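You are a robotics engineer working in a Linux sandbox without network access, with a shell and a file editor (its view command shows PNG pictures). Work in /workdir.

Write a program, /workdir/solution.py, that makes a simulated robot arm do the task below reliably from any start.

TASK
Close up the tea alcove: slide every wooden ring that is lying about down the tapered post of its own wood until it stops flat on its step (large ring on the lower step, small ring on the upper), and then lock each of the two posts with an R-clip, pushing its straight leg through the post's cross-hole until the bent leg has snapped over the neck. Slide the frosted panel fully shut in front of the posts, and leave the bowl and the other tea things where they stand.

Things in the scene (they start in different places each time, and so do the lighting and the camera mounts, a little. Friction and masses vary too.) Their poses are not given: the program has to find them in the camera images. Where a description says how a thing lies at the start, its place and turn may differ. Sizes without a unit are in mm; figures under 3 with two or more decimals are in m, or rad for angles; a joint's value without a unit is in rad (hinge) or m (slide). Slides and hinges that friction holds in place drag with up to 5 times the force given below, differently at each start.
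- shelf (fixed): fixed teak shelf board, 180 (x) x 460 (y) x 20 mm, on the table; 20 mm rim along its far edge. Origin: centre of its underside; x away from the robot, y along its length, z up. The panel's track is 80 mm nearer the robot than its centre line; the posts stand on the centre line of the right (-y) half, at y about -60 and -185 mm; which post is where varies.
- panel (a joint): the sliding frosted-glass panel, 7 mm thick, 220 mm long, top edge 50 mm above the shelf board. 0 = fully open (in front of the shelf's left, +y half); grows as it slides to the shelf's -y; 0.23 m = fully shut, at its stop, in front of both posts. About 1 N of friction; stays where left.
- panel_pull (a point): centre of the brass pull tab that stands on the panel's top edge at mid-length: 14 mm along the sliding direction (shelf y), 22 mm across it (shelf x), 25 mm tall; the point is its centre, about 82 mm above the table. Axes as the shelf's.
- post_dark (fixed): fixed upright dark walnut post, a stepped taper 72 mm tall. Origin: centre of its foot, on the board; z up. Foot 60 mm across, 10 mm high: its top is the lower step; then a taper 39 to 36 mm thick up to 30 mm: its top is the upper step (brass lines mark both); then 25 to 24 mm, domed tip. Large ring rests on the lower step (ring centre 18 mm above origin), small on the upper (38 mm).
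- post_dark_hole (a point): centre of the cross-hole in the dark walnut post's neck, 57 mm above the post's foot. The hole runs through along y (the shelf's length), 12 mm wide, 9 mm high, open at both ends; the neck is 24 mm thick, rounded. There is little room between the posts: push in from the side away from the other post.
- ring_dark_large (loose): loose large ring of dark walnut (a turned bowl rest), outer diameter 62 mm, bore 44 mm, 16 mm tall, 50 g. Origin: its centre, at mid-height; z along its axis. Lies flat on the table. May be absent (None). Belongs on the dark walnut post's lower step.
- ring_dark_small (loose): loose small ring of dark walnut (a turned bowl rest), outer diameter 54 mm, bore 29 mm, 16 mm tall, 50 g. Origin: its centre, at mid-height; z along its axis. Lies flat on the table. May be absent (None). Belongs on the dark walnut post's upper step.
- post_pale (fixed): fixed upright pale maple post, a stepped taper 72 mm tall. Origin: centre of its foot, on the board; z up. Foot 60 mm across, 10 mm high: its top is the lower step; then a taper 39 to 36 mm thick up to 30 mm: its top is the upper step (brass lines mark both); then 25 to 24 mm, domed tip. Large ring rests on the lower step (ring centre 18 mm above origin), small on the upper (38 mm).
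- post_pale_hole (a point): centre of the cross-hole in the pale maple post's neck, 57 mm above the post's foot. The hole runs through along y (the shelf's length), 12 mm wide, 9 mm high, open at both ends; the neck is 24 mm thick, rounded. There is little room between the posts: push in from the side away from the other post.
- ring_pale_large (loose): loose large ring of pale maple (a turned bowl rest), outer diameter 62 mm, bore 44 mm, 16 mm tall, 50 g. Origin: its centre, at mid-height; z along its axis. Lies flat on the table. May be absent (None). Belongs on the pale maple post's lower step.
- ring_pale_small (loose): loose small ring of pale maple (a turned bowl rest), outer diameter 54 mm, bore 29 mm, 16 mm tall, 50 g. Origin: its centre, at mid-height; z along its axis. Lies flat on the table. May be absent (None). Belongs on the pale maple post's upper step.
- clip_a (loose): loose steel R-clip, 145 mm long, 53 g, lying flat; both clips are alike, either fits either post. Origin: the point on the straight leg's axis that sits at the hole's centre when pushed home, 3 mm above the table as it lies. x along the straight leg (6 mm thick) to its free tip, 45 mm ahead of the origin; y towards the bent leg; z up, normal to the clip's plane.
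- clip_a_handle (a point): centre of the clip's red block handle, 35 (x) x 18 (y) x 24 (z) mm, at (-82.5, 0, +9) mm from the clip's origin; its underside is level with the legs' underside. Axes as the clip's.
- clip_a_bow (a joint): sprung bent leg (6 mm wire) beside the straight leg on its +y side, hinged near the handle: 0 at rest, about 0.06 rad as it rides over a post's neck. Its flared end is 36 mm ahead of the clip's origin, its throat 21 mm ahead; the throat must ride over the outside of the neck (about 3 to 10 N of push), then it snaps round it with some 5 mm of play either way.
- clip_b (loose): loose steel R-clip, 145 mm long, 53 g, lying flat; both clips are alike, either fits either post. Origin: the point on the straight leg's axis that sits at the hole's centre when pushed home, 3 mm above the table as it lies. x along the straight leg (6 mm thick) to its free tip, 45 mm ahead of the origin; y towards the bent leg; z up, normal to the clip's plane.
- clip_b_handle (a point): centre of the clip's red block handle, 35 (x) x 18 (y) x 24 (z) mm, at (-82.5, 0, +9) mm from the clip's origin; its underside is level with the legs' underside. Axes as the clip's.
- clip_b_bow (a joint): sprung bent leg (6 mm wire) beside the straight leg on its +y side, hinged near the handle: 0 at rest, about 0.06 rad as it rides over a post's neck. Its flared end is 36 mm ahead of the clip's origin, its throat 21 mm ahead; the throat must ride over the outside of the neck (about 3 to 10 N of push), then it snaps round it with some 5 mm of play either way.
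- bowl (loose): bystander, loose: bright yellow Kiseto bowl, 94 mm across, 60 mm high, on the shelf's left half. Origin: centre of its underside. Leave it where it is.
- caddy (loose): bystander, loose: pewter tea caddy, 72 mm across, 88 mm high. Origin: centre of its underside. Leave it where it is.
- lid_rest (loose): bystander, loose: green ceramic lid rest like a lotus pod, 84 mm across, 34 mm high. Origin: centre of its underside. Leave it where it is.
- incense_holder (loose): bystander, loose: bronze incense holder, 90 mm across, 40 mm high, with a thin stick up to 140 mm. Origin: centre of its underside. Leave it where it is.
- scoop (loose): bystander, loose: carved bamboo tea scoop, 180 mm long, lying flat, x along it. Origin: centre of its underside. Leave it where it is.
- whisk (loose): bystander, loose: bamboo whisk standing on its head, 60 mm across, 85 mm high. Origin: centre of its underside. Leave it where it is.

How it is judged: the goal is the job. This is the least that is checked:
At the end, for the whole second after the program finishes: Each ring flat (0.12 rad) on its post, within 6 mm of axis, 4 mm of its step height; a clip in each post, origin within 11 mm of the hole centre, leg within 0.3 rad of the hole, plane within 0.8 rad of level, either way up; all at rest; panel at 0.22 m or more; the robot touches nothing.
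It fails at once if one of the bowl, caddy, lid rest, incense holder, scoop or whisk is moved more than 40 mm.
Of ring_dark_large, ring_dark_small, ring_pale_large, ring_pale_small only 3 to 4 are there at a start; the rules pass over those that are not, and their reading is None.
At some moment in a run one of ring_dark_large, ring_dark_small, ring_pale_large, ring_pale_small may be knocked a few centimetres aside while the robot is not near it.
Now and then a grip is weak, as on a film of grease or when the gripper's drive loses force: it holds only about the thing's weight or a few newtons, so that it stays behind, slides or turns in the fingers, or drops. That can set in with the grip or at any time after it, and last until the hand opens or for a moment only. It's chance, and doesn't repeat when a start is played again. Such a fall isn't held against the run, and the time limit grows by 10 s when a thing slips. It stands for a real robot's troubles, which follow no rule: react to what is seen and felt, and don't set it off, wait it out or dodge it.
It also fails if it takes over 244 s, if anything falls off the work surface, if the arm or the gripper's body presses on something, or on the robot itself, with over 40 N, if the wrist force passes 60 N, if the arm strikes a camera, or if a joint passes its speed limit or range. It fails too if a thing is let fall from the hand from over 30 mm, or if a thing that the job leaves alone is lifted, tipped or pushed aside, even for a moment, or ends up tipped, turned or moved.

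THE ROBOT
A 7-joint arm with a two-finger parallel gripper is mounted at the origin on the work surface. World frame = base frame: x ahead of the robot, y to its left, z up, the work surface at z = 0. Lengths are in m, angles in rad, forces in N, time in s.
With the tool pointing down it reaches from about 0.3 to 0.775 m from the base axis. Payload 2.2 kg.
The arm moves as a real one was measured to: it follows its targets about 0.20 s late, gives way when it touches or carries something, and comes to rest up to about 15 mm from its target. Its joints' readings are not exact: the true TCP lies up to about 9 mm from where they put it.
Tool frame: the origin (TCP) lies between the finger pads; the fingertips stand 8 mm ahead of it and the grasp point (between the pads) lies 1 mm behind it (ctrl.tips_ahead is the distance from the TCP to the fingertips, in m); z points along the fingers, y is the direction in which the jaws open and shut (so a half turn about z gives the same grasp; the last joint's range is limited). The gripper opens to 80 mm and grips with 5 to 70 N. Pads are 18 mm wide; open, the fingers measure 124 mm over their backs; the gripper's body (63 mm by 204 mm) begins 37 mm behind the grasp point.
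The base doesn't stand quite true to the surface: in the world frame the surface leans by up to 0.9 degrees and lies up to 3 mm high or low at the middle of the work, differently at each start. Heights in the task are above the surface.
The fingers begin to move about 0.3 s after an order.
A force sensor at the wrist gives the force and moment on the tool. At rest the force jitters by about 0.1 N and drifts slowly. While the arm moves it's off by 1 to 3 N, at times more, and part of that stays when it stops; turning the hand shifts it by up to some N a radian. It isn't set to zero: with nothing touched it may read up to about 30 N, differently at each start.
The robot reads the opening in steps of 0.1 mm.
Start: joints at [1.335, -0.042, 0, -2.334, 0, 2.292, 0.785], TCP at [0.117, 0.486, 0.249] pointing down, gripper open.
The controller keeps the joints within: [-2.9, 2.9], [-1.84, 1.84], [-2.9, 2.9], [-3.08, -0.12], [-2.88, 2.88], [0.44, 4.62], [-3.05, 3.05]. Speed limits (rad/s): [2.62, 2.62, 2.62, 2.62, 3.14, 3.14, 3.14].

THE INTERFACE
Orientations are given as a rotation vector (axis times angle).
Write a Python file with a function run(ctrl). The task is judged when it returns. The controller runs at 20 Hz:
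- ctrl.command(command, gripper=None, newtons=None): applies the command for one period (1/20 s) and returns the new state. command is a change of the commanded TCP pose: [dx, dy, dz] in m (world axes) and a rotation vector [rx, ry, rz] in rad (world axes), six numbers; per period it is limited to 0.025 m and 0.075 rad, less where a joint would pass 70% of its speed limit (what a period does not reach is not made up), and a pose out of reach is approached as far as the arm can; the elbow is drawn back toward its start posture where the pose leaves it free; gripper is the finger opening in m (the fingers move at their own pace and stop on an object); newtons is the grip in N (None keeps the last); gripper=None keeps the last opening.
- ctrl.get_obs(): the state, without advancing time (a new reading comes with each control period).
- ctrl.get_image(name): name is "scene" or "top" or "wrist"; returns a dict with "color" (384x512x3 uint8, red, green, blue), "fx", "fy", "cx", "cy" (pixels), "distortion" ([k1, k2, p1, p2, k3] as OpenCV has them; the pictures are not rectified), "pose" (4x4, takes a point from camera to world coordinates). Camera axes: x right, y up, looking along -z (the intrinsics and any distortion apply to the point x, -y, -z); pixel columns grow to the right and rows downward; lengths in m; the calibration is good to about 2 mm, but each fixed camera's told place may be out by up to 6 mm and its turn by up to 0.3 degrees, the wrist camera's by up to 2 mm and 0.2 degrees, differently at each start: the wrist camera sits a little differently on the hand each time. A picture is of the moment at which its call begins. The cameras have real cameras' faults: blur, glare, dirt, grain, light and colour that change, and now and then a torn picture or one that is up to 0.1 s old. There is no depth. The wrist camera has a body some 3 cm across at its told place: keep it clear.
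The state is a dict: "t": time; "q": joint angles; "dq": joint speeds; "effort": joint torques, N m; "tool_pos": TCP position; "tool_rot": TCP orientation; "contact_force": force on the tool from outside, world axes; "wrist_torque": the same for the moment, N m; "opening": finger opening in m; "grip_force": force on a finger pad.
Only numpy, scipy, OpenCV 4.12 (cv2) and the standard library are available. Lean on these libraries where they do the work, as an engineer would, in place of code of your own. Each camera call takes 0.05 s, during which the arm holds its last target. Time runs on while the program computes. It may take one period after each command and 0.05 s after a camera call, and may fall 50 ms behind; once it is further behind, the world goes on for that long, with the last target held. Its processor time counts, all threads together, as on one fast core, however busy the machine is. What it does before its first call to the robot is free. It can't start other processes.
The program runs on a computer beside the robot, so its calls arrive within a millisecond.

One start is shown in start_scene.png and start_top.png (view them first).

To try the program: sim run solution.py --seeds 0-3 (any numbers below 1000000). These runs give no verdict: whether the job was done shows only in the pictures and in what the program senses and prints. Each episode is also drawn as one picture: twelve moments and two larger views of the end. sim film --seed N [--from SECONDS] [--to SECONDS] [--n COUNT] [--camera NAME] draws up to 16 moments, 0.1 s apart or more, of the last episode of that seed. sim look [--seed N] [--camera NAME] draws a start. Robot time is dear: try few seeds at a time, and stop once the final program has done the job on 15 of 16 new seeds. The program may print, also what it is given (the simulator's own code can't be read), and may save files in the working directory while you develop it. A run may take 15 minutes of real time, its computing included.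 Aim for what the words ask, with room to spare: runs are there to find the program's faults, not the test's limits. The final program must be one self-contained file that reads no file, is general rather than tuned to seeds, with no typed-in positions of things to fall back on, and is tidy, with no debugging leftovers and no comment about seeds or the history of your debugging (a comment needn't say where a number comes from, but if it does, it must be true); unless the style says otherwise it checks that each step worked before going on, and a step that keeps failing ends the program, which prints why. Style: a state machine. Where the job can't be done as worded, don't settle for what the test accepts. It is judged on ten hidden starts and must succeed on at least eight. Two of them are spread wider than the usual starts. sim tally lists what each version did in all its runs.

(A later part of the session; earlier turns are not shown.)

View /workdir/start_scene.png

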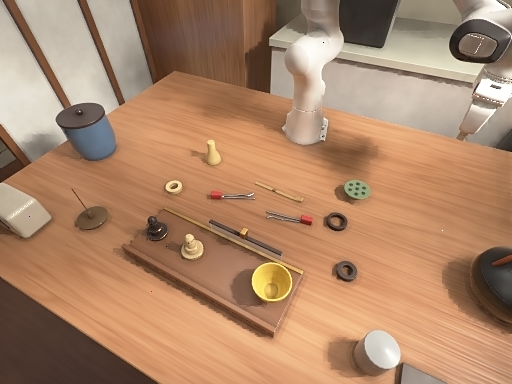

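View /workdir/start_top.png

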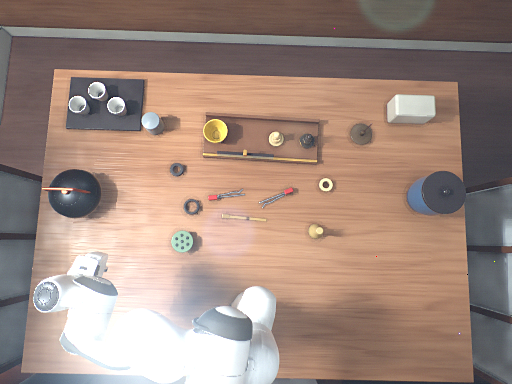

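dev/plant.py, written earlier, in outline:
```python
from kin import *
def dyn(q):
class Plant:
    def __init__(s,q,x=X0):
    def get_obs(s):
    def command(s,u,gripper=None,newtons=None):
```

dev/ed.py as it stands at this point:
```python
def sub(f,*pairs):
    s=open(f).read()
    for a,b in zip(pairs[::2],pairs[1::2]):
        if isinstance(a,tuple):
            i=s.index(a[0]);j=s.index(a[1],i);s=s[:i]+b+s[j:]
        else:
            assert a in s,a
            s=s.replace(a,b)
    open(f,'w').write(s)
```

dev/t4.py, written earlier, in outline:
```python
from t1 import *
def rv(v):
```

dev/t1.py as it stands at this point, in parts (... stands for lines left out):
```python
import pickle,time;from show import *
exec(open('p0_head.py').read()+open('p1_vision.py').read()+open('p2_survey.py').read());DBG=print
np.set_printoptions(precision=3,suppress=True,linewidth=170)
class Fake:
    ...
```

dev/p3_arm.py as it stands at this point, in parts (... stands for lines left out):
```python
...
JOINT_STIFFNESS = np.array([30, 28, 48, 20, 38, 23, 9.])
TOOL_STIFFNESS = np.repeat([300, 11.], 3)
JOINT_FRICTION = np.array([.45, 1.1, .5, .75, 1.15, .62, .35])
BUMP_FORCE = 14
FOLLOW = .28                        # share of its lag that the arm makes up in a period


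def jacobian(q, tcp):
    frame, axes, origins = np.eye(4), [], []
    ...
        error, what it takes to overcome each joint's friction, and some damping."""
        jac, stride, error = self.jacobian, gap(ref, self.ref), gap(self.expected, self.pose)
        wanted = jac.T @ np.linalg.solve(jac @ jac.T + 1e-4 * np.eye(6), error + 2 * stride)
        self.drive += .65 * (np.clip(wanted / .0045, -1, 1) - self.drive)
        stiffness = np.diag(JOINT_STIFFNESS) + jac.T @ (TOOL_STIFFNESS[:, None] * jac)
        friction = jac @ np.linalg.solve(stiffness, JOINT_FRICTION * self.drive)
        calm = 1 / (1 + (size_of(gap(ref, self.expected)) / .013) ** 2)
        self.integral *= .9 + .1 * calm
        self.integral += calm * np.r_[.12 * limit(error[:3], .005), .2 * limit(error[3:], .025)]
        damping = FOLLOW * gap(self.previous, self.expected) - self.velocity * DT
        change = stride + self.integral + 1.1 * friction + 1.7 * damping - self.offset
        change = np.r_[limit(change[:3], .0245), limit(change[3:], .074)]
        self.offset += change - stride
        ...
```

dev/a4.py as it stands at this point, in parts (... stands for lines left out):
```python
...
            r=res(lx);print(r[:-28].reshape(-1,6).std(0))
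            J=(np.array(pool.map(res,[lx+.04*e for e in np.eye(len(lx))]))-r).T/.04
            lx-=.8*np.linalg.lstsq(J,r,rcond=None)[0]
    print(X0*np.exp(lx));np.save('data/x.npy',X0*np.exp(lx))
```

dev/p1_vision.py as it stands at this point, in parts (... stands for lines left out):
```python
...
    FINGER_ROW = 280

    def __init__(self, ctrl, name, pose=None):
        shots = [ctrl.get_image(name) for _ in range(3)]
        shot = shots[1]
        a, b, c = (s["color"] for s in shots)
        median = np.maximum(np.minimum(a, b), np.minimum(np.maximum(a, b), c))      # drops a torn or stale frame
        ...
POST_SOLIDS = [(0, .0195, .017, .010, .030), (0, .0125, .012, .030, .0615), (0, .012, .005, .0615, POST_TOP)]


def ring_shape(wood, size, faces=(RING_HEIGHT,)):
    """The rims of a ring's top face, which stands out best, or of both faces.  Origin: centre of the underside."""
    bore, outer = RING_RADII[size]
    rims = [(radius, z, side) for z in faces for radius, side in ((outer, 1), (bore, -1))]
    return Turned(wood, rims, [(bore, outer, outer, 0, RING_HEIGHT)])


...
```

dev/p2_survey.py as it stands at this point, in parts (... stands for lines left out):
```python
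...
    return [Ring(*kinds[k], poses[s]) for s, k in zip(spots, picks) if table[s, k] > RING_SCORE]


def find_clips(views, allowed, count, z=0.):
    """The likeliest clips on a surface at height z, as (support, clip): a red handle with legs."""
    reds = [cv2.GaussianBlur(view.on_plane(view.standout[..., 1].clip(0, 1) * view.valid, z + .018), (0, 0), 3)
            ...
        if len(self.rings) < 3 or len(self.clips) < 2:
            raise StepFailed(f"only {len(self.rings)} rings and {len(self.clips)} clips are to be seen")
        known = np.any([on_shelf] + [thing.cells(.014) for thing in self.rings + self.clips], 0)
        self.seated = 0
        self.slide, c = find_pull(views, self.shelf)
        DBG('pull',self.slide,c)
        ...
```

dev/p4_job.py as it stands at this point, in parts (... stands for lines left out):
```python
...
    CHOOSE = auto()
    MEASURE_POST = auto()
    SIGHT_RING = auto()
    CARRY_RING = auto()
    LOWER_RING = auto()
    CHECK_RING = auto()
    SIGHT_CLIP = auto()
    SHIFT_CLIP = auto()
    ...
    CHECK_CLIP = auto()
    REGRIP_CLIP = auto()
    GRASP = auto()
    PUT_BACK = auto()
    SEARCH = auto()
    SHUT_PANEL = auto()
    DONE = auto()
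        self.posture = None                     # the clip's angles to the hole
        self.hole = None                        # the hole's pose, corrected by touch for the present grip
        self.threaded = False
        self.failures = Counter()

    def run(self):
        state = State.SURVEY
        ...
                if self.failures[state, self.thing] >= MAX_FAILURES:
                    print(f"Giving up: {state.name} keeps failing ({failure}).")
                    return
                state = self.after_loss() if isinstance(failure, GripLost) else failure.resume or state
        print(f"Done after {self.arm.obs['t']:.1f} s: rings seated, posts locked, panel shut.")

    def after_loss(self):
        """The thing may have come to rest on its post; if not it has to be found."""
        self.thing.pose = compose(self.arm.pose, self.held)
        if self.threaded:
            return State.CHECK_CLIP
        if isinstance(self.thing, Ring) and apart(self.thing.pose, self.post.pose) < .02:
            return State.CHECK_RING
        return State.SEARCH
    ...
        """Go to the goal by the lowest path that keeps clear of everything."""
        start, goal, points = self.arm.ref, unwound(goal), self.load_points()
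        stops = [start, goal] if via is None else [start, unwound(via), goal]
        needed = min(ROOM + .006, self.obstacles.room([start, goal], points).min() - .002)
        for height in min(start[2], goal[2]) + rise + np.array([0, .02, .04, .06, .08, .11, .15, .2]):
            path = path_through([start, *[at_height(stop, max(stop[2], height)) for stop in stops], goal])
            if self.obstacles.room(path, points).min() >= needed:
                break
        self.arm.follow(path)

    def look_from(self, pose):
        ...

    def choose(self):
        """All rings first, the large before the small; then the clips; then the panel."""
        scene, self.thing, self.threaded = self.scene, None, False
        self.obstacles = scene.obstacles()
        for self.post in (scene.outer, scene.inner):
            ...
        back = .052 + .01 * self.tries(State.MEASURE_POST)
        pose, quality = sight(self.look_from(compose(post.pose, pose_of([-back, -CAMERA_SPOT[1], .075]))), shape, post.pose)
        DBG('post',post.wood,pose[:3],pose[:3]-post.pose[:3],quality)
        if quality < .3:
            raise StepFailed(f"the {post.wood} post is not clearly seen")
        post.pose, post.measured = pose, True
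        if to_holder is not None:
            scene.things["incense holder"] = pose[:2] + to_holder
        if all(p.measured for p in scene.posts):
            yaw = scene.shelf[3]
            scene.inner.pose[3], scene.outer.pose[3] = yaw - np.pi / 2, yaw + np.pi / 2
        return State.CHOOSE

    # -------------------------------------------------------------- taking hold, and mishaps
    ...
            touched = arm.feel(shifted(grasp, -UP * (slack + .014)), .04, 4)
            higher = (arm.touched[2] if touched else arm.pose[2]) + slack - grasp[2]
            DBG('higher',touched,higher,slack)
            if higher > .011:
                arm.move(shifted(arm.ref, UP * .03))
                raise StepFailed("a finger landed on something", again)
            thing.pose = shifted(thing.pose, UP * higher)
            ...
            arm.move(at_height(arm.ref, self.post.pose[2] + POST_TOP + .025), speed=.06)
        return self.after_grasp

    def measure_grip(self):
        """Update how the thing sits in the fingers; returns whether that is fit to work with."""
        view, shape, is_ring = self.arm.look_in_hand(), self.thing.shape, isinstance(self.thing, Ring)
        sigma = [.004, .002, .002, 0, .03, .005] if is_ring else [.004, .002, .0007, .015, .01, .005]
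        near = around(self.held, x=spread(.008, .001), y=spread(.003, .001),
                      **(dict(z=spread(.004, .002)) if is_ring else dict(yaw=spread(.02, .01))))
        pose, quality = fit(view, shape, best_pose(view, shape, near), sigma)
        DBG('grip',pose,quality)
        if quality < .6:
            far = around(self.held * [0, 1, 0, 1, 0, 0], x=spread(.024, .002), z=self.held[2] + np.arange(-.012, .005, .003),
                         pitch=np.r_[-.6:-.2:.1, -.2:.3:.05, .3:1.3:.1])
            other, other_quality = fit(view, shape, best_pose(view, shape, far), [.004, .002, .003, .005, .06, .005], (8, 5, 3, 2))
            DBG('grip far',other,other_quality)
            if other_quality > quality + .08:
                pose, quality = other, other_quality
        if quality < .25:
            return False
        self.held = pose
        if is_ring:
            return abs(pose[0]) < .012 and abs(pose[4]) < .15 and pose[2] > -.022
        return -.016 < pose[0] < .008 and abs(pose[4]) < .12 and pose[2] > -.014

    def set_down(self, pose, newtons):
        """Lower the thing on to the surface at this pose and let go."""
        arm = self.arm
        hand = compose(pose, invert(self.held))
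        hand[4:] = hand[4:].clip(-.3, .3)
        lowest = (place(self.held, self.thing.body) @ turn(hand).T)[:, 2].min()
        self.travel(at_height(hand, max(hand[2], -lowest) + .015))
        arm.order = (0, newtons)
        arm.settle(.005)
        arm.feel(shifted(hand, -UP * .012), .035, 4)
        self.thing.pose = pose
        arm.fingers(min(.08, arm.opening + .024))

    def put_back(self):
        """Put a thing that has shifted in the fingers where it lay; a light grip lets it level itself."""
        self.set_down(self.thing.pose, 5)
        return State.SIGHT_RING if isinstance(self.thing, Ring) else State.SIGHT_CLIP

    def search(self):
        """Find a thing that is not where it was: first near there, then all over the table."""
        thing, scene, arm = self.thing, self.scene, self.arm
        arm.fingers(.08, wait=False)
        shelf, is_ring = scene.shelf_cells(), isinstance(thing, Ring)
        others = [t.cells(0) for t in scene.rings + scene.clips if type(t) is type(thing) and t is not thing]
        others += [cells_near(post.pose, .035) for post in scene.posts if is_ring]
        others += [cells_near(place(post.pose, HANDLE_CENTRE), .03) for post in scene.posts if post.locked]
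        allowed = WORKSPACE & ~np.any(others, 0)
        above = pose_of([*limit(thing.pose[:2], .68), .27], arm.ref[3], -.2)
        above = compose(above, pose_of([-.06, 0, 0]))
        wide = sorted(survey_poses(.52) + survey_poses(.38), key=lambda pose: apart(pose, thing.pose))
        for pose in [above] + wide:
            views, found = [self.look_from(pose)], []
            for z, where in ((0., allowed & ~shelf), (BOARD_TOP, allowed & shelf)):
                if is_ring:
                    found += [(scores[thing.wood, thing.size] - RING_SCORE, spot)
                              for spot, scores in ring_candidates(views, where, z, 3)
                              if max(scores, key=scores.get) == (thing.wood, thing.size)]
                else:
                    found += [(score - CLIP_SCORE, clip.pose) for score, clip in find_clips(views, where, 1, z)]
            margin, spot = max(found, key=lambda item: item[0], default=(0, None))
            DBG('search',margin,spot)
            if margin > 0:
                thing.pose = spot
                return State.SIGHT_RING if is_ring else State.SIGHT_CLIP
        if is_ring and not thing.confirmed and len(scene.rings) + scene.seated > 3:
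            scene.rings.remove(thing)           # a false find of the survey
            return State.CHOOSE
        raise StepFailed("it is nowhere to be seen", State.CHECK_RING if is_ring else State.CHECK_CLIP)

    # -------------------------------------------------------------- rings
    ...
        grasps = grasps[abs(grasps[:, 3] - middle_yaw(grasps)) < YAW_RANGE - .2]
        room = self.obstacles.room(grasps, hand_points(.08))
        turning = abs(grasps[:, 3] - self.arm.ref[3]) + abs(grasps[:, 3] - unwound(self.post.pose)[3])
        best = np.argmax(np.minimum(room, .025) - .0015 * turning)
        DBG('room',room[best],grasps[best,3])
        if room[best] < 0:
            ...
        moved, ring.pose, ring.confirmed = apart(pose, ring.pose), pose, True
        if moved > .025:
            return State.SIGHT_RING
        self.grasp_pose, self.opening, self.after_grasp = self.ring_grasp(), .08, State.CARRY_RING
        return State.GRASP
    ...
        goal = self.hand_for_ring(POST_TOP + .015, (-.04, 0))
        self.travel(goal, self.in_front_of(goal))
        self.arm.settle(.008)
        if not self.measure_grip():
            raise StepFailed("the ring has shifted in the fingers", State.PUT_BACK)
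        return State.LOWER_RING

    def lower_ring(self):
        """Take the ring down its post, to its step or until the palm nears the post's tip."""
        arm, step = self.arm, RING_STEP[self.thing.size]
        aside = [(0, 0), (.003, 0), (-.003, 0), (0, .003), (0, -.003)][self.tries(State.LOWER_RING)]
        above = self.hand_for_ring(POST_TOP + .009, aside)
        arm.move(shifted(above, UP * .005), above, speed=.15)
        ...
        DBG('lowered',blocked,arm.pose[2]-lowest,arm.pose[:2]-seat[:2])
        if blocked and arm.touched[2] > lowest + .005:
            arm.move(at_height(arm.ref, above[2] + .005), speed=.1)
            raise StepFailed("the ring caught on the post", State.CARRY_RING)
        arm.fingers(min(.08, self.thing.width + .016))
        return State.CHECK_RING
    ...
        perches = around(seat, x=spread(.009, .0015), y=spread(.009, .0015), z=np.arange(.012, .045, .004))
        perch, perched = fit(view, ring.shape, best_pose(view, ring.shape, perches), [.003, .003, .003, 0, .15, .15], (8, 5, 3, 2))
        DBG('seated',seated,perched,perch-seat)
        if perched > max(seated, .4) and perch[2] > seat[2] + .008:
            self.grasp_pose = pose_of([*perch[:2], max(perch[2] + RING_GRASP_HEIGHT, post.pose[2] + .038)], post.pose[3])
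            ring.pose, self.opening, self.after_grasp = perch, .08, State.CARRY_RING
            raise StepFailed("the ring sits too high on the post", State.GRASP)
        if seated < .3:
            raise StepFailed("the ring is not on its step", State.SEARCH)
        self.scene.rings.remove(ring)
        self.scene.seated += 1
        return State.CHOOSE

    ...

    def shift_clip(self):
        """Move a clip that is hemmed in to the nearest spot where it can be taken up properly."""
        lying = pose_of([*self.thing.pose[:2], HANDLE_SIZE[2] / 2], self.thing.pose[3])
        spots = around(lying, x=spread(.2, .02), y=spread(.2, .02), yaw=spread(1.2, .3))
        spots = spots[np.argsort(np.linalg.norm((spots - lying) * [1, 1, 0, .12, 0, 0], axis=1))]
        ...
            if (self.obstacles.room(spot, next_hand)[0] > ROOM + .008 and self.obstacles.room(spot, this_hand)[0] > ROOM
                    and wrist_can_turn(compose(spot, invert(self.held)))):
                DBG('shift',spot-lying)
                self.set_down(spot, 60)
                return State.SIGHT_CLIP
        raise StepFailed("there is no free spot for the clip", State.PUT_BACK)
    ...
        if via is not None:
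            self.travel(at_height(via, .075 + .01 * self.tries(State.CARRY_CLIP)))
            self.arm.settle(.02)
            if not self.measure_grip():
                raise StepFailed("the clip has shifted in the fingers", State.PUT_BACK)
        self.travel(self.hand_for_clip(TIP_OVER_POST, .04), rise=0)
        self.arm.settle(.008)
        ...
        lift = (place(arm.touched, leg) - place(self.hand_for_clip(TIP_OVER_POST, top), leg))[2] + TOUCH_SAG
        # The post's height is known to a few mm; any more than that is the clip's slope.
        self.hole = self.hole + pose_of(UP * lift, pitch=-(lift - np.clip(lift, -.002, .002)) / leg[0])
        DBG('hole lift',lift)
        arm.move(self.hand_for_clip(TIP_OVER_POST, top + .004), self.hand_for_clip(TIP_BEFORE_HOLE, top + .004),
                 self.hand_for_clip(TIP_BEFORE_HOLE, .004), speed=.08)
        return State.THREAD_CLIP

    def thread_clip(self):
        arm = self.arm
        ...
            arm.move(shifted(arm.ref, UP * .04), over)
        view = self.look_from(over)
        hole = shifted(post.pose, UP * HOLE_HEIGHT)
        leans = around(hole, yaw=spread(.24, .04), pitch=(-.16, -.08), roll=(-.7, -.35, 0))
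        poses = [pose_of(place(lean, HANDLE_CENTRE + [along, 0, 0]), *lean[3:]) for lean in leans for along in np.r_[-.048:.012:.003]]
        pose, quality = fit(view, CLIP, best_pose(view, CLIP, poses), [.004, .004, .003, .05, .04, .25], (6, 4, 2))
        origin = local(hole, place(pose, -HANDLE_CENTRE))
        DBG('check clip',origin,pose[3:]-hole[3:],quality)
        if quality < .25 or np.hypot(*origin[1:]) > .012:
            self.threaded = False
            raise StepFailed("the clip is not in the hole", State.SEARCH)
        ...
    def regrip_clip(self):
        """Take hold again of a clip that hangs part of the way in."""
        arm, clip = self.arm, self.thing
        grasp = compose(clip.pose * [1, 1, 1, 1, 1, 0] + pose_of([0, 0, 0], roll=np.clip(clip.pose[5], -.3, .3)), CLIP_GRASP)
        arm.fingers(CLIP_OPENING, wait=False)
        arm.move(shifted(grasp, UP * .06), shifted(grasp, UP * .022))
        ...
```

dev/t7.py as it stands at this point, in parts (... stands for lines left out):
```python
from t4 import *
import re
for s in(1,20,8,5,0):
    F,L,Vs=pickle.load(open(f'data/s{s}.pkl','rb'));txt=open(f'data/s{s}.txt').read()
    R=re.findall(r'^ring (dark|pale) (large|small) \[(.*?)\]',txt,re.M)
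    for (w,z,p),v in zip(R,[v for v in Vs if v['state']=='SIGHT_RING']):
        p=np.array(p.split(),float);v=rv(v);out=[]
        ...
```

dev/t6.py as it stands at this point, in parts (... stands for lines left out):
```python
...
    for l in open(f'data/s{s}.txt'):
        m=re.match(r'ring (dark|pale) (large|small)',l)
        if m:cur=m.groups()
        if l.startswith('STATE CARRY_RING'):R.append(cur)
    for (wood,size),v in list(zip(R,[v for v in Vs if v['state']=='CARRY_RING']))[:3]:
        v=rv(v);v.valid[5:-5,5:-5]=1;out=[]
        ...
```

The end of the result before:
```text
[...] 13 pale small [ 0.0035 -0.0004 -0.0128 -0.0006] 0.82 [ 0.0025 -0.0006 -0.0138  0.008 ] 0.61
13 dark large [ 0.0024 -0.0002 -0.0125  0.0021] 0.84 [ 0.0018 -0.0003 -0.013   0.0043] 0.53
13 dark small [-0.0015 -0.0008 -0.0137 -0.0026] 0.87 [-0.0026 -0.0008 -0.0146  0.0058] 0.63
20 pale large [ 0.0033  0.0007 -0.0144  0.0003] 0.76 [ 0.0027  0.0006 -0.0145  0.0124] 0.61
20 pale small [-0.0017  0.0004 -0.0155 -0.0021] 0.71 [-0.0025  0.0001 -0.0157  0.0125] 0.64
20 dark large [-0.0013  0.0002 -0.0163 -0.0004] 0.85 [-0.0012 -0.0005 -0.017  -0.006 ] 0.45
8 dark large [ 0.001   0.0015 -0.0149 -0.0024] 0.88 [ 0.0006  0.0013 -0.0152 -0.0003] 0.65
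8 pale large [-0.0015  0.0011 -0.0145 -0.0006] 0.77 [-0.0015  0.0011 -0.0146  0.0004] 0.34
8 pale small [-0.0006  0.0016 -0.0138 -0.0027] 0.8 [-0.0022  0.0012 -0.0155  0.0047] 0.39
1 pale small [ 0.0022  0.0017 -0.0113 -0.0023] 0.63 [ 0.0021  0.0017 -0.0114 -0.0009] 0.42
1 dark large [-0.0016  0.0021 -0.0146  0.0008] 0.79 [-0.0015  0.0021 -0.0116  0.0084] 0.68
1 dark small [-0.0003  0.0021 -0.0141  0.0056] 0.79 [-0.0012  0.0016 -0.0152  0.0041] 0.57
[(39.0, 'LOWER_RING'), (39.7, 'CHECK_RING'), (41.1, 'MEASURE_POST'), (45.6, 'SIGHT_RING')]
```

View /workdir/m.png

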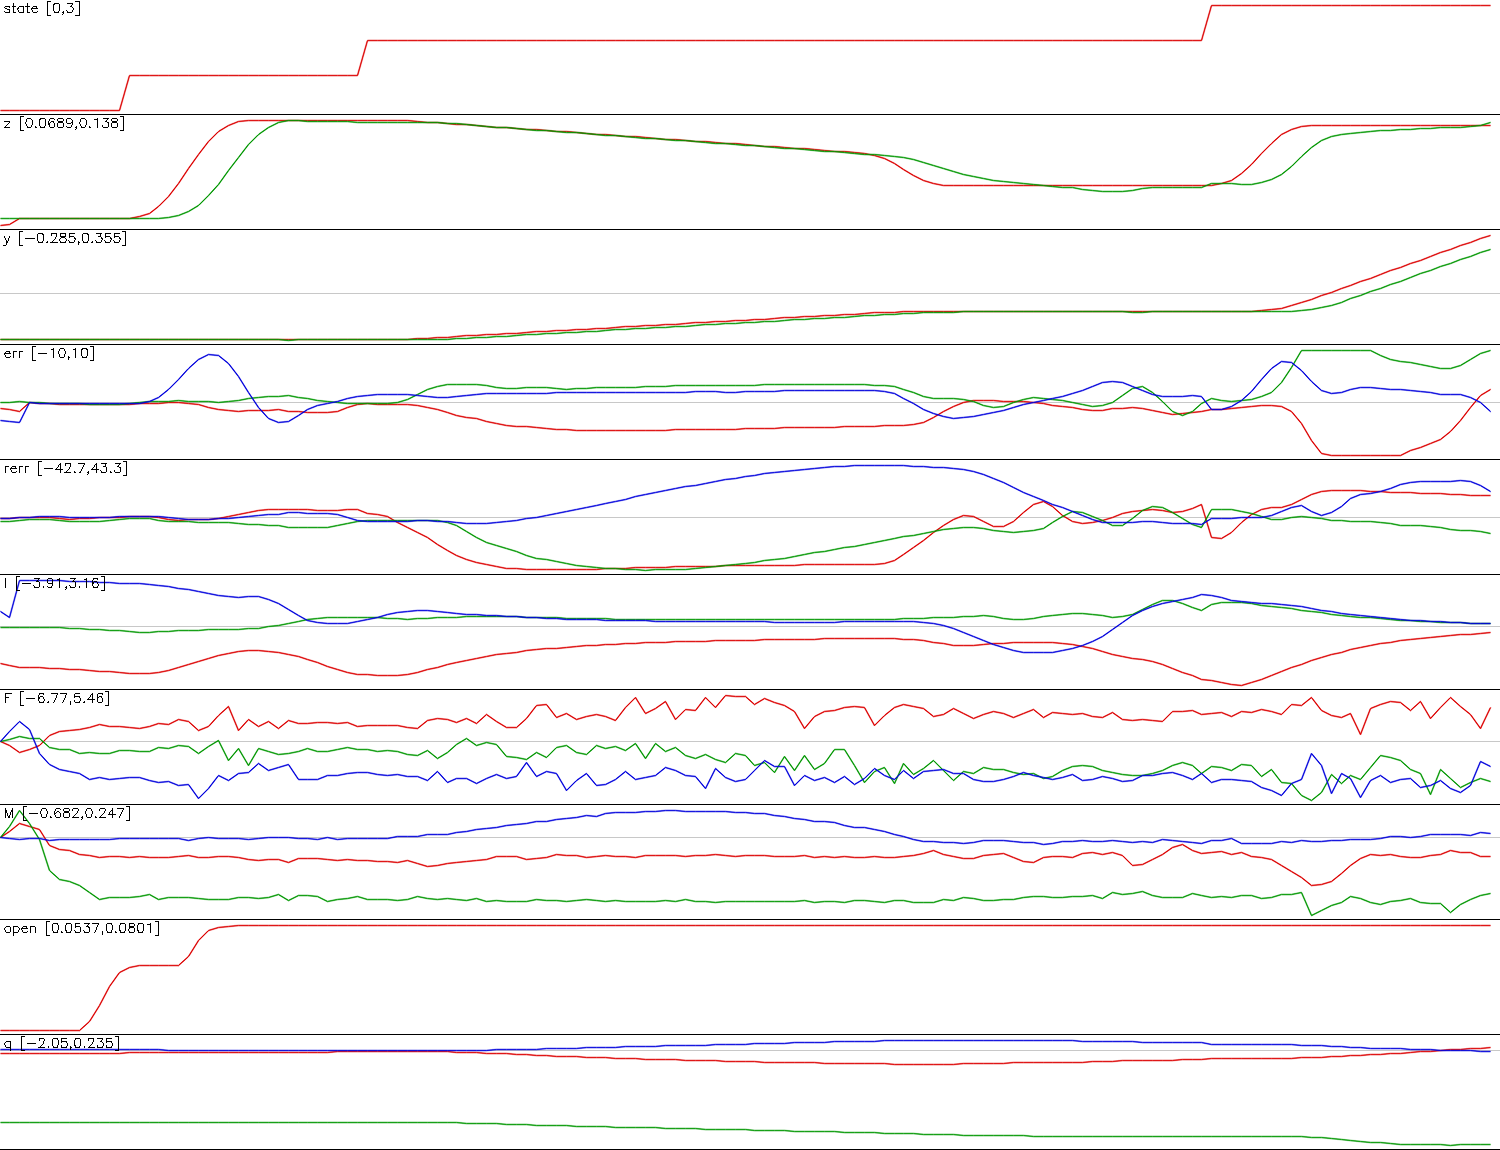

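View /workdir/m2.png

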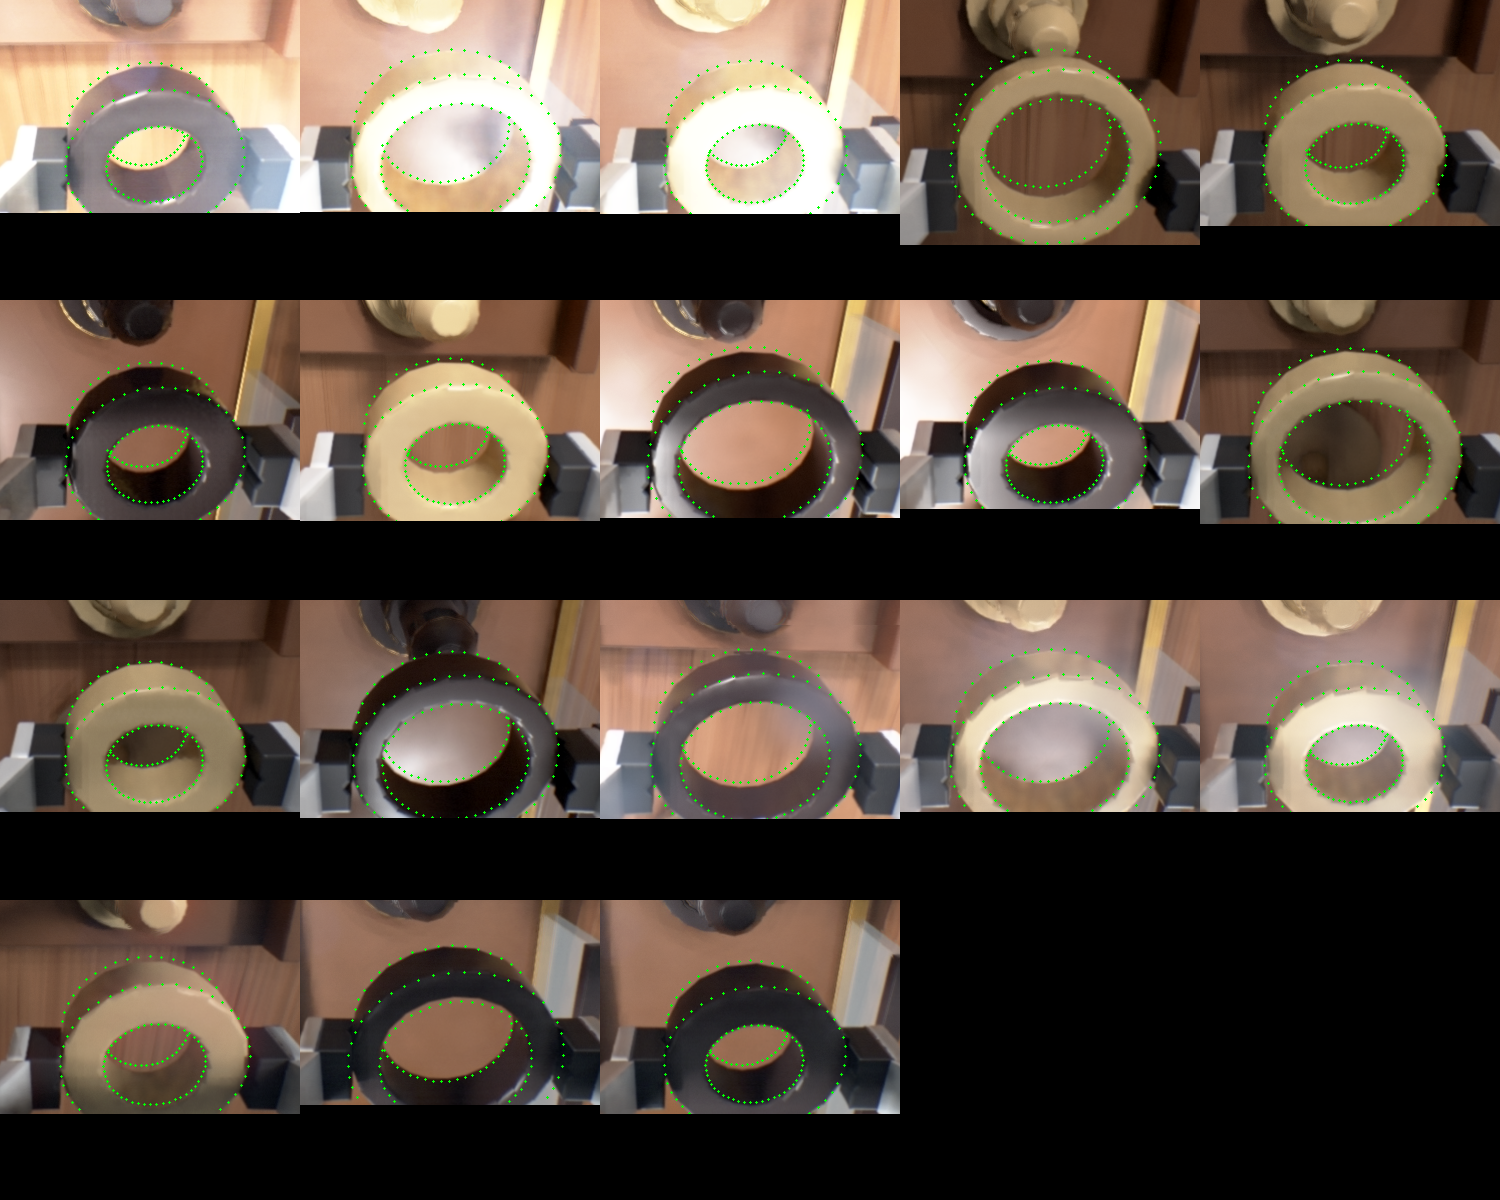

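```bash
cd /workdir/dev; cat > a10.py <<'E'
import plant,numpy as np,pickle
from multiprocessing import Pool
from scipy.optimize import least_squares
src=open('p0_head.py').read()+open('p3_arm.py').read().replace('1.1 * friction + 1.7 * damping','G[0]*friction+G[1]*damping').replace('.12 * limit','G[2] * limit').replace('.2 * limit','G[3] * limit').replace('wanted / .0045','wanted / (G[4]*np.array([G[5],1,G[5],1,G[7],G[7],G[7]]))').replace('self.drive += .65','self.drive += min(1,G[6])')
exec(src)
XF=np.load('data/x.npy');X2=np.sqrt(XF*plant.X0);X2[26]=.06
class P(plant.Plant):
    def get_image(s,n):return dict(pose=np.eye(4))
def trial(g,x,log=False):
    global G;G=g
    a=Arm(P([-.4,.5,0,-1.7,0,2.2,-1.2],x));c=[];LG=[]
    st=a.step
    def step(r):st(r);LG.append(gap(a.expected,a.pose)*[1e3,1e3,1e3,100,100,100])
    a.step=step
    for p,yaw,sp in[((.64,-.1,.1),-1.57,.45),((.5,.4,.11),0,.45),((.52,.4,.03),0,.45),((.69,-.22,.12),1.57,.45),((.69,-.18,.115),1.57,.15),((.69,-.18,.06),1.57,.04),((.5,0,.08),-2,.45),((.69,-.3,.12),1.57,.45),((.69,-.33,.095),1.57,.08),((.69,-.28,.095),1.57,.025)]:
        n=len(LG);a.move(pose_of(p,yaw),speed=sp)
        if sp<.05:c.append(np.linalg.norm(LG[n:],axis=1).mean())
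        for _ in range(18):a.step(a.ref)
        c.append(np.linalg.norm(LG[-13:],axis=1).mean()+np.linalg.norm(np.diff(LG[-13:],axis=0),axis=1).mean()*2)
    return np.array(LG) if log else np.mean(c)
def f(lg):return np.mean([trial(np.exp(lg),x) for x in(XF,X2)])
if __name__=='__main__':
    np.set_printoptions(precision=4,suppress=True,linewidth=150)
    g0=np.array([1.1,1.7,.12,.2,.0045,1,.65,1]);m=np.log(g0);print(f(m));m[5]=.7;sg=np.ones(8)*.35
    with Pool(4) as pool:
        for it in range(7):
            A=m+sg*np.random.randn(24,8);c=np.array(pool.map(f,A));b=A[np.argsort(c)[:6]];sg=.7*sg+.3*np.sqrt(((b-m)**2).mean(0));m=b.mean(0);print(np.sort(c)[[0,5,12]],np.exp(m),flush=True)
    S=[]
    for g in(g0,np.exp(m)):
        for x in(XF,X2):l=trial(g,x,1).clip(-5,5);S+=[('p',l[:,:3].T),('r',l[:,3:].T)]
    plant.plot(S,'m.png',130)
E
export OMP_NUM_THREADS=1 OPENBLAS_NUM_THREADS=1; time python3 a10.py
```

View /workdir/m.png

```text
2.529003187457656
[2.2556 2.4937 2.7214] [0.9115 2.0884 0.1148 0.1429 0.004  2.1261 0.63   1.1006]
[2.0766 2.4075 2.4794] [0.932  2.095  0.1132 0.135  0.0038 2.343  0.4926 1.5402]
[2.2478 2.3557 2.4671] [0.9575 2.2794 0.1034 0.1779 0.0041 2.0911 0.5286 1.7147]
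[1.9803 2.1622 2.3463] [1.1076 2.3845 0.1033 0.2201 0.0037 1.8536 0.5504 2.7892]
[1.9202 2.1101 2.2731] [1.1406 2.5102 0.0963 0.2661 0.0042 2.0433 0.4771 3.2914]
[1.9264 2.0634 2.1951] [1.1441 2.3653 0.1017 0.2463 0.0039 1.6267 0.4963 6.1142]
[1.8673 2.0153 2.0892] [1.131  2.3457 0.0993 0.2593 0.0039 1.9555 0.4833 6.323 ]

real	2m36.206s
user	9m36.187s
sys	0m0.335s
```

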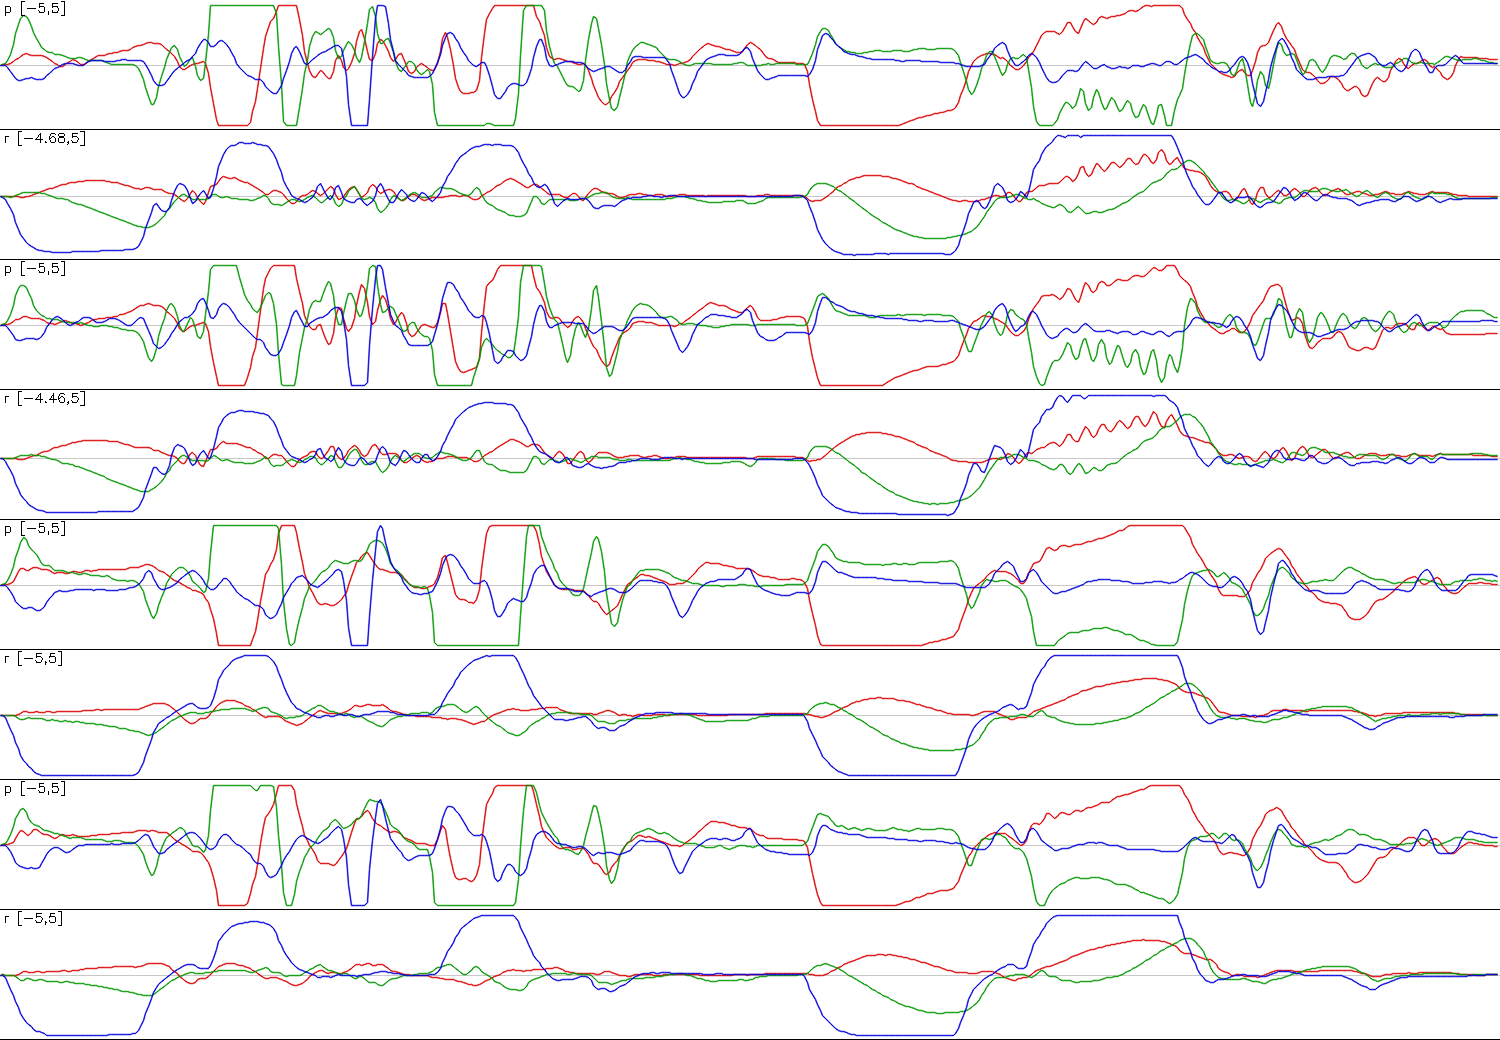

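```bash
cd /workdir/dev; python3 - <<'E'
from ed import sub
sub('p3_arm.py',"self.drive += .65 * (np.clip(wanted / .0045, -1, 1) - self.drive)","self.drive += .5 * (np.clip(wanted / FRICTION_RAMP, -1, 1) - self.drive)",
"BUMP_FORCE = 14\n","FRICTION_RAMP = np.array([.008, .004, .008, .004, .02, .02, .02])    # joint error at which it is fully made up\n",
"share of its lag that the arm makes up in a period\n","share of its lag that the arm makes up in a period\nBUMP_FORCE = 14\n",
".12 * limit(error[:3], .005), .2 * limit",".1 * limit(error[:3], .005), .25 * limit","1.1 * friction + 1.7 * damping","1.13 * friction + 2.2 * damping")
sub('p1_vision.py','''        shots = [ctrl.get_image(name) for _ in range(3)]
''','''        shots = deque((ctrl.get_image(name) for _ in range(3)), maxlen=3)
        for _ in range(10 if pose is None else 0):             # until the camera has come to rest
            moved = abs(shots[2]["pose"] - shots[0]["pose"])
            if moved[:3, 3].max() < .0003 and moved[:3, :3].max() < .002:
                break
            shots.append(ctrl.get_image(name))
''',"shot = shots[1]","shot = shots[0]",
"def ring_shape(wood, size, faces=(RING_HEIGHT,)):","def ring_shape(wood, size, both_faces=False):",
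"    rims = [(radius, z, side) for z in faces for radius, side in ((outer, 1), (bore, -1))]\n    return Turned(wood, rims, [(bore, outer, outer, 0, RING_HEIGHT)])",
"    faces = [RING_HEIGHT - .0005] + [.001] * both_faces        # the edges are slightly rounded\n    rims = [(radius, z, side) for z in faces for radius, side in ((outer, 1), (bore, -1))]\n    return Turned(wood, rims, [(bore, outer, outer, .001, faces[0])])")
sub('p2_survey.py',('def find_clips','    shown ='),'''def red_map(view, z):
    """Peaks where a clip's handle is, if its centre is at height z."""
    return cv2.GaussianBlur(view.on_plane(view.standout[..., 1].clip(0, 1) * view.valid, z), (0, 0), 3)


def find_clips(views, allowed, count, z=0.):
    """The likeliest clips on a surface at height z, as (support, clip): a red handle with legs."""
    reds = [red_map(view, z + .015) for view in views]
''')
sub('p4_job.py',"    PUT_BACK = auto()\n","    RECOVER = auto()\n    PUT_BACK = auto()\n",
"state = self.after_loss() if isinstance(failure, GripLost) else failure.resume or state","state = State.RECOVER if isinstance(failure, GripLost) else failure.resume or state",
('    def after_loss','    def tries'),'',
('        needed = min(ROOM','        self.arm.follow(path)'),'''        at_ends = self.obstacles.room([start, goal], points) - .002
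        for height in min(start[2], goal[2]) + rise + np.array([0, .02, .04, .06, .08, .11, .15, .2]):
            path = path_through([start, *[at_height(stop, max(stop[2], height)) for stop in stops], goal])
            from_ends = np.linalg.norm((path[:, None] - [start, goal]) * [1, 1, 0, .1, 0, 0], axis=2)
            needed = np.minimum(ROOM + .008, (at_ends + .2 * from_ends).min(1))
            if (self.obstacles.room(path, points) >= needed).all():
                break
''',
"        if quality < .3:\n            raise StepFailed(f\"the {post.wood} post","        if quality < .48 - .05 * self.tries(State.MEASURE_POST):\n            raise StepFailed(f\"the {post.wood} post",
"yaw - np.pi / 2, yaw + np.pi / 2\n        return State.CHOOSE","yaw - np.pi / 2, yaw + np.pi / 2\n        return State.CARRY_RING if self.arm.held_width else State.CHOOSE",
'''            raise StepFailed("the ring caught on the post", State.CARRY_RING)''','''            bare = self.post.wood not in self.scene.seated
            raise StepFailed("the ring caught on the post", State.MEASURE_POST if bare else State.CARRY_RING)''',
"aside = [(0, 0), (.003, 0), (-.003, 0), (0, .003), (0, -.003)]","aside = [(0, 0), (0, 0), (.003, 0), (-.002, .003), (-.002, -.003)]",
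"self.scene.seated += 1","self.scene.seated.append(ring.wood)","len(scene.rings) + scene.seated > 3","len(scene.rings + scene.seated) > 3",
"if higher > .011:\n","if higher > .0125:\n                self.blocked_yaws.append(grasp[3])\n",
"        self.failures = Counter()\n","        self.blocked_yaws = []                  # at which a finger has landed on something\n        self.failures = Counter()\n",
"scene, self.thing, self.threaded = self.scene, None, False","scene, self.thing, self.threaded, self.blocked_yaws = self.scene, None, False, []",
"        best = np.argmax(np.minimum(room, .025) - .0015 * turning)","        blocked = sum(abs(np.sin(grasps[:, 3] - yaw)) < .5 for yaw in self.blocked_yaws)\n        best = np.argmax(np.minimum(room, .025) - .0015 * turning - .015 * blocked)",
('    def measure_grip','    def search'),'''    def measure_grip(self):
        """Update how the thing sits in the fingers; returns whether that is fit to work with."""
        view, thing, is_ring = self.arm.look_in_hand(), self.thing, isinstance(self.thing, Ring)
        if is_ring:
            shape, sigma = ring_shape(thing.wood, thing.size, both_faces=True), [.004, .002, .0015, 0, .02, .003]
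            near = around(self.held, x=spread(.008, .001), y=spread(.003, .001), z=spread(.004, .002))
        else:
            shape, sigma = CLIP, [.004, .002, .0007, .015, .01, .005]
            near = around(self.held, x=spread(.008, .001), y=spread(.003, .001), yaw=spread(.02, .01))
        pose, quality = fit(view, shape, best_pose(view, shape, near), sigma)
        DBG('grip',pose,quality)
        if quality < .65:                       # it may have slid or turned between the pads
            tilts = np.r_[-1:-.2:.1, -.2:.3:.05, .3:1.5:.1]
            others = []
            for band in np.array_split(tilts, 5):
                far = around(pose * [0, 1, 0, 1, 0, 0], x=spread(.024, .002), z=self.held[2] + np.arange(-.012, .005, .003),
                             pitch=band)
                others.append(best_pose(view, shape, far))
            other = max(others, key=lambda candidate: support(view, shape, candidate)[0])
            other, other_quality = fit(view, shape, other, [.004, .002, .003, .005, .06, .005], (8, 5, 3, 2))
            DBG('grip far',other,other_quality)
            if other_quality > quality + .1:
                pose, quality = other, other_quality
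        if quality < .25:
            if not is_ring:
                self.held[4] = 1.2              # out of sight, a clip must be hanging down
            return False
        self.held = pose
        if is_ring:
            return abs(pose[0]) < .012 and abs(pose[4]) < .3 and pose[2] > -.022
        return -.016 < pose[0] < .008 and abs(pose[4]) < .12 and pose[2] > -.014

    def recover(self):
        """After a slip the thing may be on its post, still between the fingertips, or lying somewhere."""
        arm, thing = self.arm, self.thing
        lost_at = compose(arm.pose, self.held)
        if self.threaded:
            return State.CHECK_CLIP
        if isinstance(thing, Ring) and apart(lost_at, self.post.pose) < .02:
            return State.CHECK_RING
        arm.halt()
        arm.fingers(0)
        if arm.opening > .004 and arm.pose[2] > thing.pose[2] + .03:
            arm.held_width = arm.opening
            self.measure_grip()
            return State.PUT_BACK
        thing.pose = lost_at
        return State.SEARCH

    def set_down(self, pose, newtons, level):
        """Lower the thing to this pose and let go.  level is how it will sit in the hand once it lies flat."""
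        arm = self.arm
        hand = compose(pose, invert(level))
        first = place(self.held, self.thing.body)[:, 2].argmin()          # the point that lands first
        droop = place(hand, place(level, self.thing.body[first])) - place(hand, place(self.held, self.thing.body[first]))
        above = shifted(hand, droop * [1, 1, droop[2] > 0] + UP * .012)
        self.travel(above)
        arm.order = (0, newtons)
        arm.settle(.005)
        if not arm.feel(shifted(hand, UP * .004), .06, 9):
            arm.feel(shifted(hand, -UP * .012), .03, 4)
        self.thing.pose = pose
        arm.fingers(min(.08, arm.opening + .024))

    def put_back(self):
        """Put a thing that has shifted in the fingers where it lay; a light grip lets it level itself."""
        self.set_down(self.thing.pose * [1, 1, 1, 1, 0, 0], 5, self.held * [1, 1, 1, 1, 0, 0])
        return State.SIGHT_RING if isinstance(self.thing, Ring) else State.SIGHT_CLIP

''',
"self.set_down(spot, 60)","self.set_down(spot, 60, self.held)",
"lying = pose_of([*self.thing.pose[:2], HANDLE_SIZE[2] / 2], self.thing.pose[3])","height = self.thing.pose[2] if self.thing.pose[2] < .025 else HANDLE_SIZE[2] / 2\n        lying = pose_of([*self.thing.pose[:2], height], self.thing.pose[3])",
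"if perched > max(seated, .4) and","if perched > max(seated + .1, .45) and","if seated < .3:","if seated < .45:",
"        DBG('hole lift',lift)\n","""        DBG('hole lift',lift)
        if abs(lift) > .014:
            arm.move(shifted(arm.ref, UP * .02))
            raise StepFailed("the leg touched at the wrong height", State.CARRY_CLIP)
""",
('        leans = around(hole','        origin = local(hole'),'''        beside = cells_in(post.pose, (-.14, -.06), (-.04, .04))
        _, xy = peaks_of(red_map(view, hole[2]), beside, 1)[0]
        heading = np.arctan2(hole[1] - xy[1], hole[0] - xy[0])
        poses = around(pose_of([*xy, hole[2] - .004], heading, -.16), x=spread(.0045, .0015), y=spread(.0045, .0015),
                       yaw=spread(.075, .015), roll=(-.7, -.4, 0))
        pose, quality = fit(view, CLIP, best_pose(view, CLIP, poses), [.004, .004, .003, .05, .03, .25], (6, 4, 2))
''',"origin = local(hole, place(pose, -HANDLE_CENTRE))","origin = local(hole, place(pose, -HANDLE_CENTRE))",
"if quality < .25 or np.hypot(*origin[1:]) > .012:","if quality < .3 or np.hypot(*origin[1:]) > .012:",
"compose(clip.pose * [1, 1, 1, 1, 1, 0] + pose_of([0, 0, 0], roll=np.clip(clip.pose[5], -.3, .3)), CLIP_GRASP)","compose(clip.pose * [1, 1, 1, 1, 1, 0], CLIP_GRASP)",
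"DBG('check clip',origin,pose[3:]-hole[3:],quality)","DBG('check clip',origin,wrap(pose[3:]-hole[3:]),quality)",
"        self.measure_grip()\n        arm.move(self.hand_for_clip(self.progress()), speed=.03)\n        arm.settle()\n","        self.measure_grip()\n        arm.move(self.hand_for_clip(self.progress()), speed=.03)\n")
sub('p2_survey.py',"self.seated = 0","self.seated = []                        # the wood of each ring that is on its post")
E
cat > t8.py <<'E'
from t4 import *
import re,types
exec(open('p3_arm.py').read()+open('p4_job.py').read())
DBG=lambda *a:print('    ',*[round(x,2) if isinstance(x,float) else x for x in a])
for s in (0,5,13,20):
    Vs=pickle.load(open(f'data/s{s}.pkl','rb'))[2];R=[];C=[];P={}
    for l in open(f'data/s{s}.txt'):
        m=re.match(r'ring (dark|pale) (large|small)',l)
        if m:cur=m.groups()
        m=re.match(r'post (\w+) \[(.*?)\]',l)
        if m:P[m[1]]=pose_of(np.array(m[2].split(),float))
        if l.startswith('STATE CARRY_RING'):R.append(cur)
        if l.startswith('STATE CHECK_RING'):C.append(cur)
    for (wood,size),v in list(zip(R,[v for v in Vs if v['state']=='CARRY_RING']))[:3]:
        v=rv(v);v.valid[5:-5,5:-5]=1
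        for k in(-1,1):v.hide(finger_points(2*RING_RADII[size][1]-.002,k))
        j=Job.__new__(Job);j.arm=types.SimpleNamespace(look_in_hand=lambda:v);j.thing=Ring(wood,size,None);j.held=pose_of([0,0,-.012]);t=time.process_time();print(s,wood,size);j.measure_grip()
    print(time.process_time()-t)
    for (wood,size),v in zip(C,[v for v in Vs if v['state']=='CHECK_RING']):
        v=rv(v);p=P[wood];v.hide(place(p, np.vstack([circle(12) * .012 + UP * z for z in (.046, .068)])))
        print(s,wood,size,[round(support(v,ring_shape(wood,z),around(shifted(p,UP*RING_STEP[z]),x=spread(.004,.001),y=spread(.004,.001),z=spread(.003,.003))).max(),2) for z in('large','small')])
E
python3 t8.py
```

```text
0 dark small
     grip [-0.0008  0.     -0.0125  0.      0.0114 -0.0002] 0.48
     grip far [-0.0033 -0.0007 -0.0153  0.      0.0278 -0.0004] 0.52
0 pale large
     grip [-0.0006 -0.0004 -0.0123  0.      0.0061 -0.0003] 0.26
     grip far [-0.0162  0.0002 -0.0119 -0.      0.5914  0.0001] 0.36
0 pale small
     grip [-0.0005 -0.0005 -0.0139  0.      0.012   0.0007] 0.38
     grip far [-0.001  -0.0006 -0.0145 -0.      0.0175  0.0014] 0.37
0.18474130100000008
0 dark small [0.44, 0.65]
0 pale large [0.91, 0.17]
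0 pale small [0.32, 0.78]
5 pale large
     grip [ 0.006   0.0004 -0.0186  0.      0.0234  0.0002] 0.43
     grip far [ 0.0047 -0.0002 -0.0204 -0.0002  0.1312  0.0015] 0.69
5 pale small
     grip [ 0.003  -0.0002 -0.0147  0.      0.0201 -0.0003] 0.66
5 dark small
     grip [-0.0005 -0.     -0.0163  0.      0.0062  0.0003] 0.62
     grip far [-0.0053 -0.0012 -0.0197 -0.0002  0.1075  0.0015] 0.69
0.16050960199999986
5 pale large [0.88, 0.27]
5 pale small [0.31, 0.72]
5 dark small [0.45, 0.74]
13 pale small
     grip [ 0.0022 -0.0007 -0.0131  0.      0.0293 -0.0005] 0.72
13 dark large
     grip [ 0.0016 -0.0004 -0.0126  0.      0.0107 -0.0001] 0.54
     grip far [ 0.0007 -0.0005 -0.0122 -0.      0.0643  0.0004] 0.59
13 dark small
     grip [-0.0017 -0.0007 -0.0125  0.      0.0248  0.0001] 0.61
     grip far [-0.0041 -0.0011 -0.015   0.      0.045  -0.0002] 0.61
0.17799789900000018
13 pale small [0.23, 0.77]
13 dark large [0.9, 0.45]
13 dark small [0.49, 0.86]
20 pale large
     grip [ 0.0024  0.0003 -0.0145  0.      0.016  -0.0014] 0.73
20 pale small
     grip [-0.002   0.0001 -0.0152  0.      0.0023 -0.0013] 0.69
20 dark large
     grip [-0.0003  0.0001 -0.0142  0.      0.0045  0.0003] 0.5
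     grip far [-0.0033  0.0009 -0.0073 -0.0003  0.2994  0.0008] 0.54
0.18312440000000008
20 pale large [0.89, 0.24]
20 pale small [0.35, 0.64]
```

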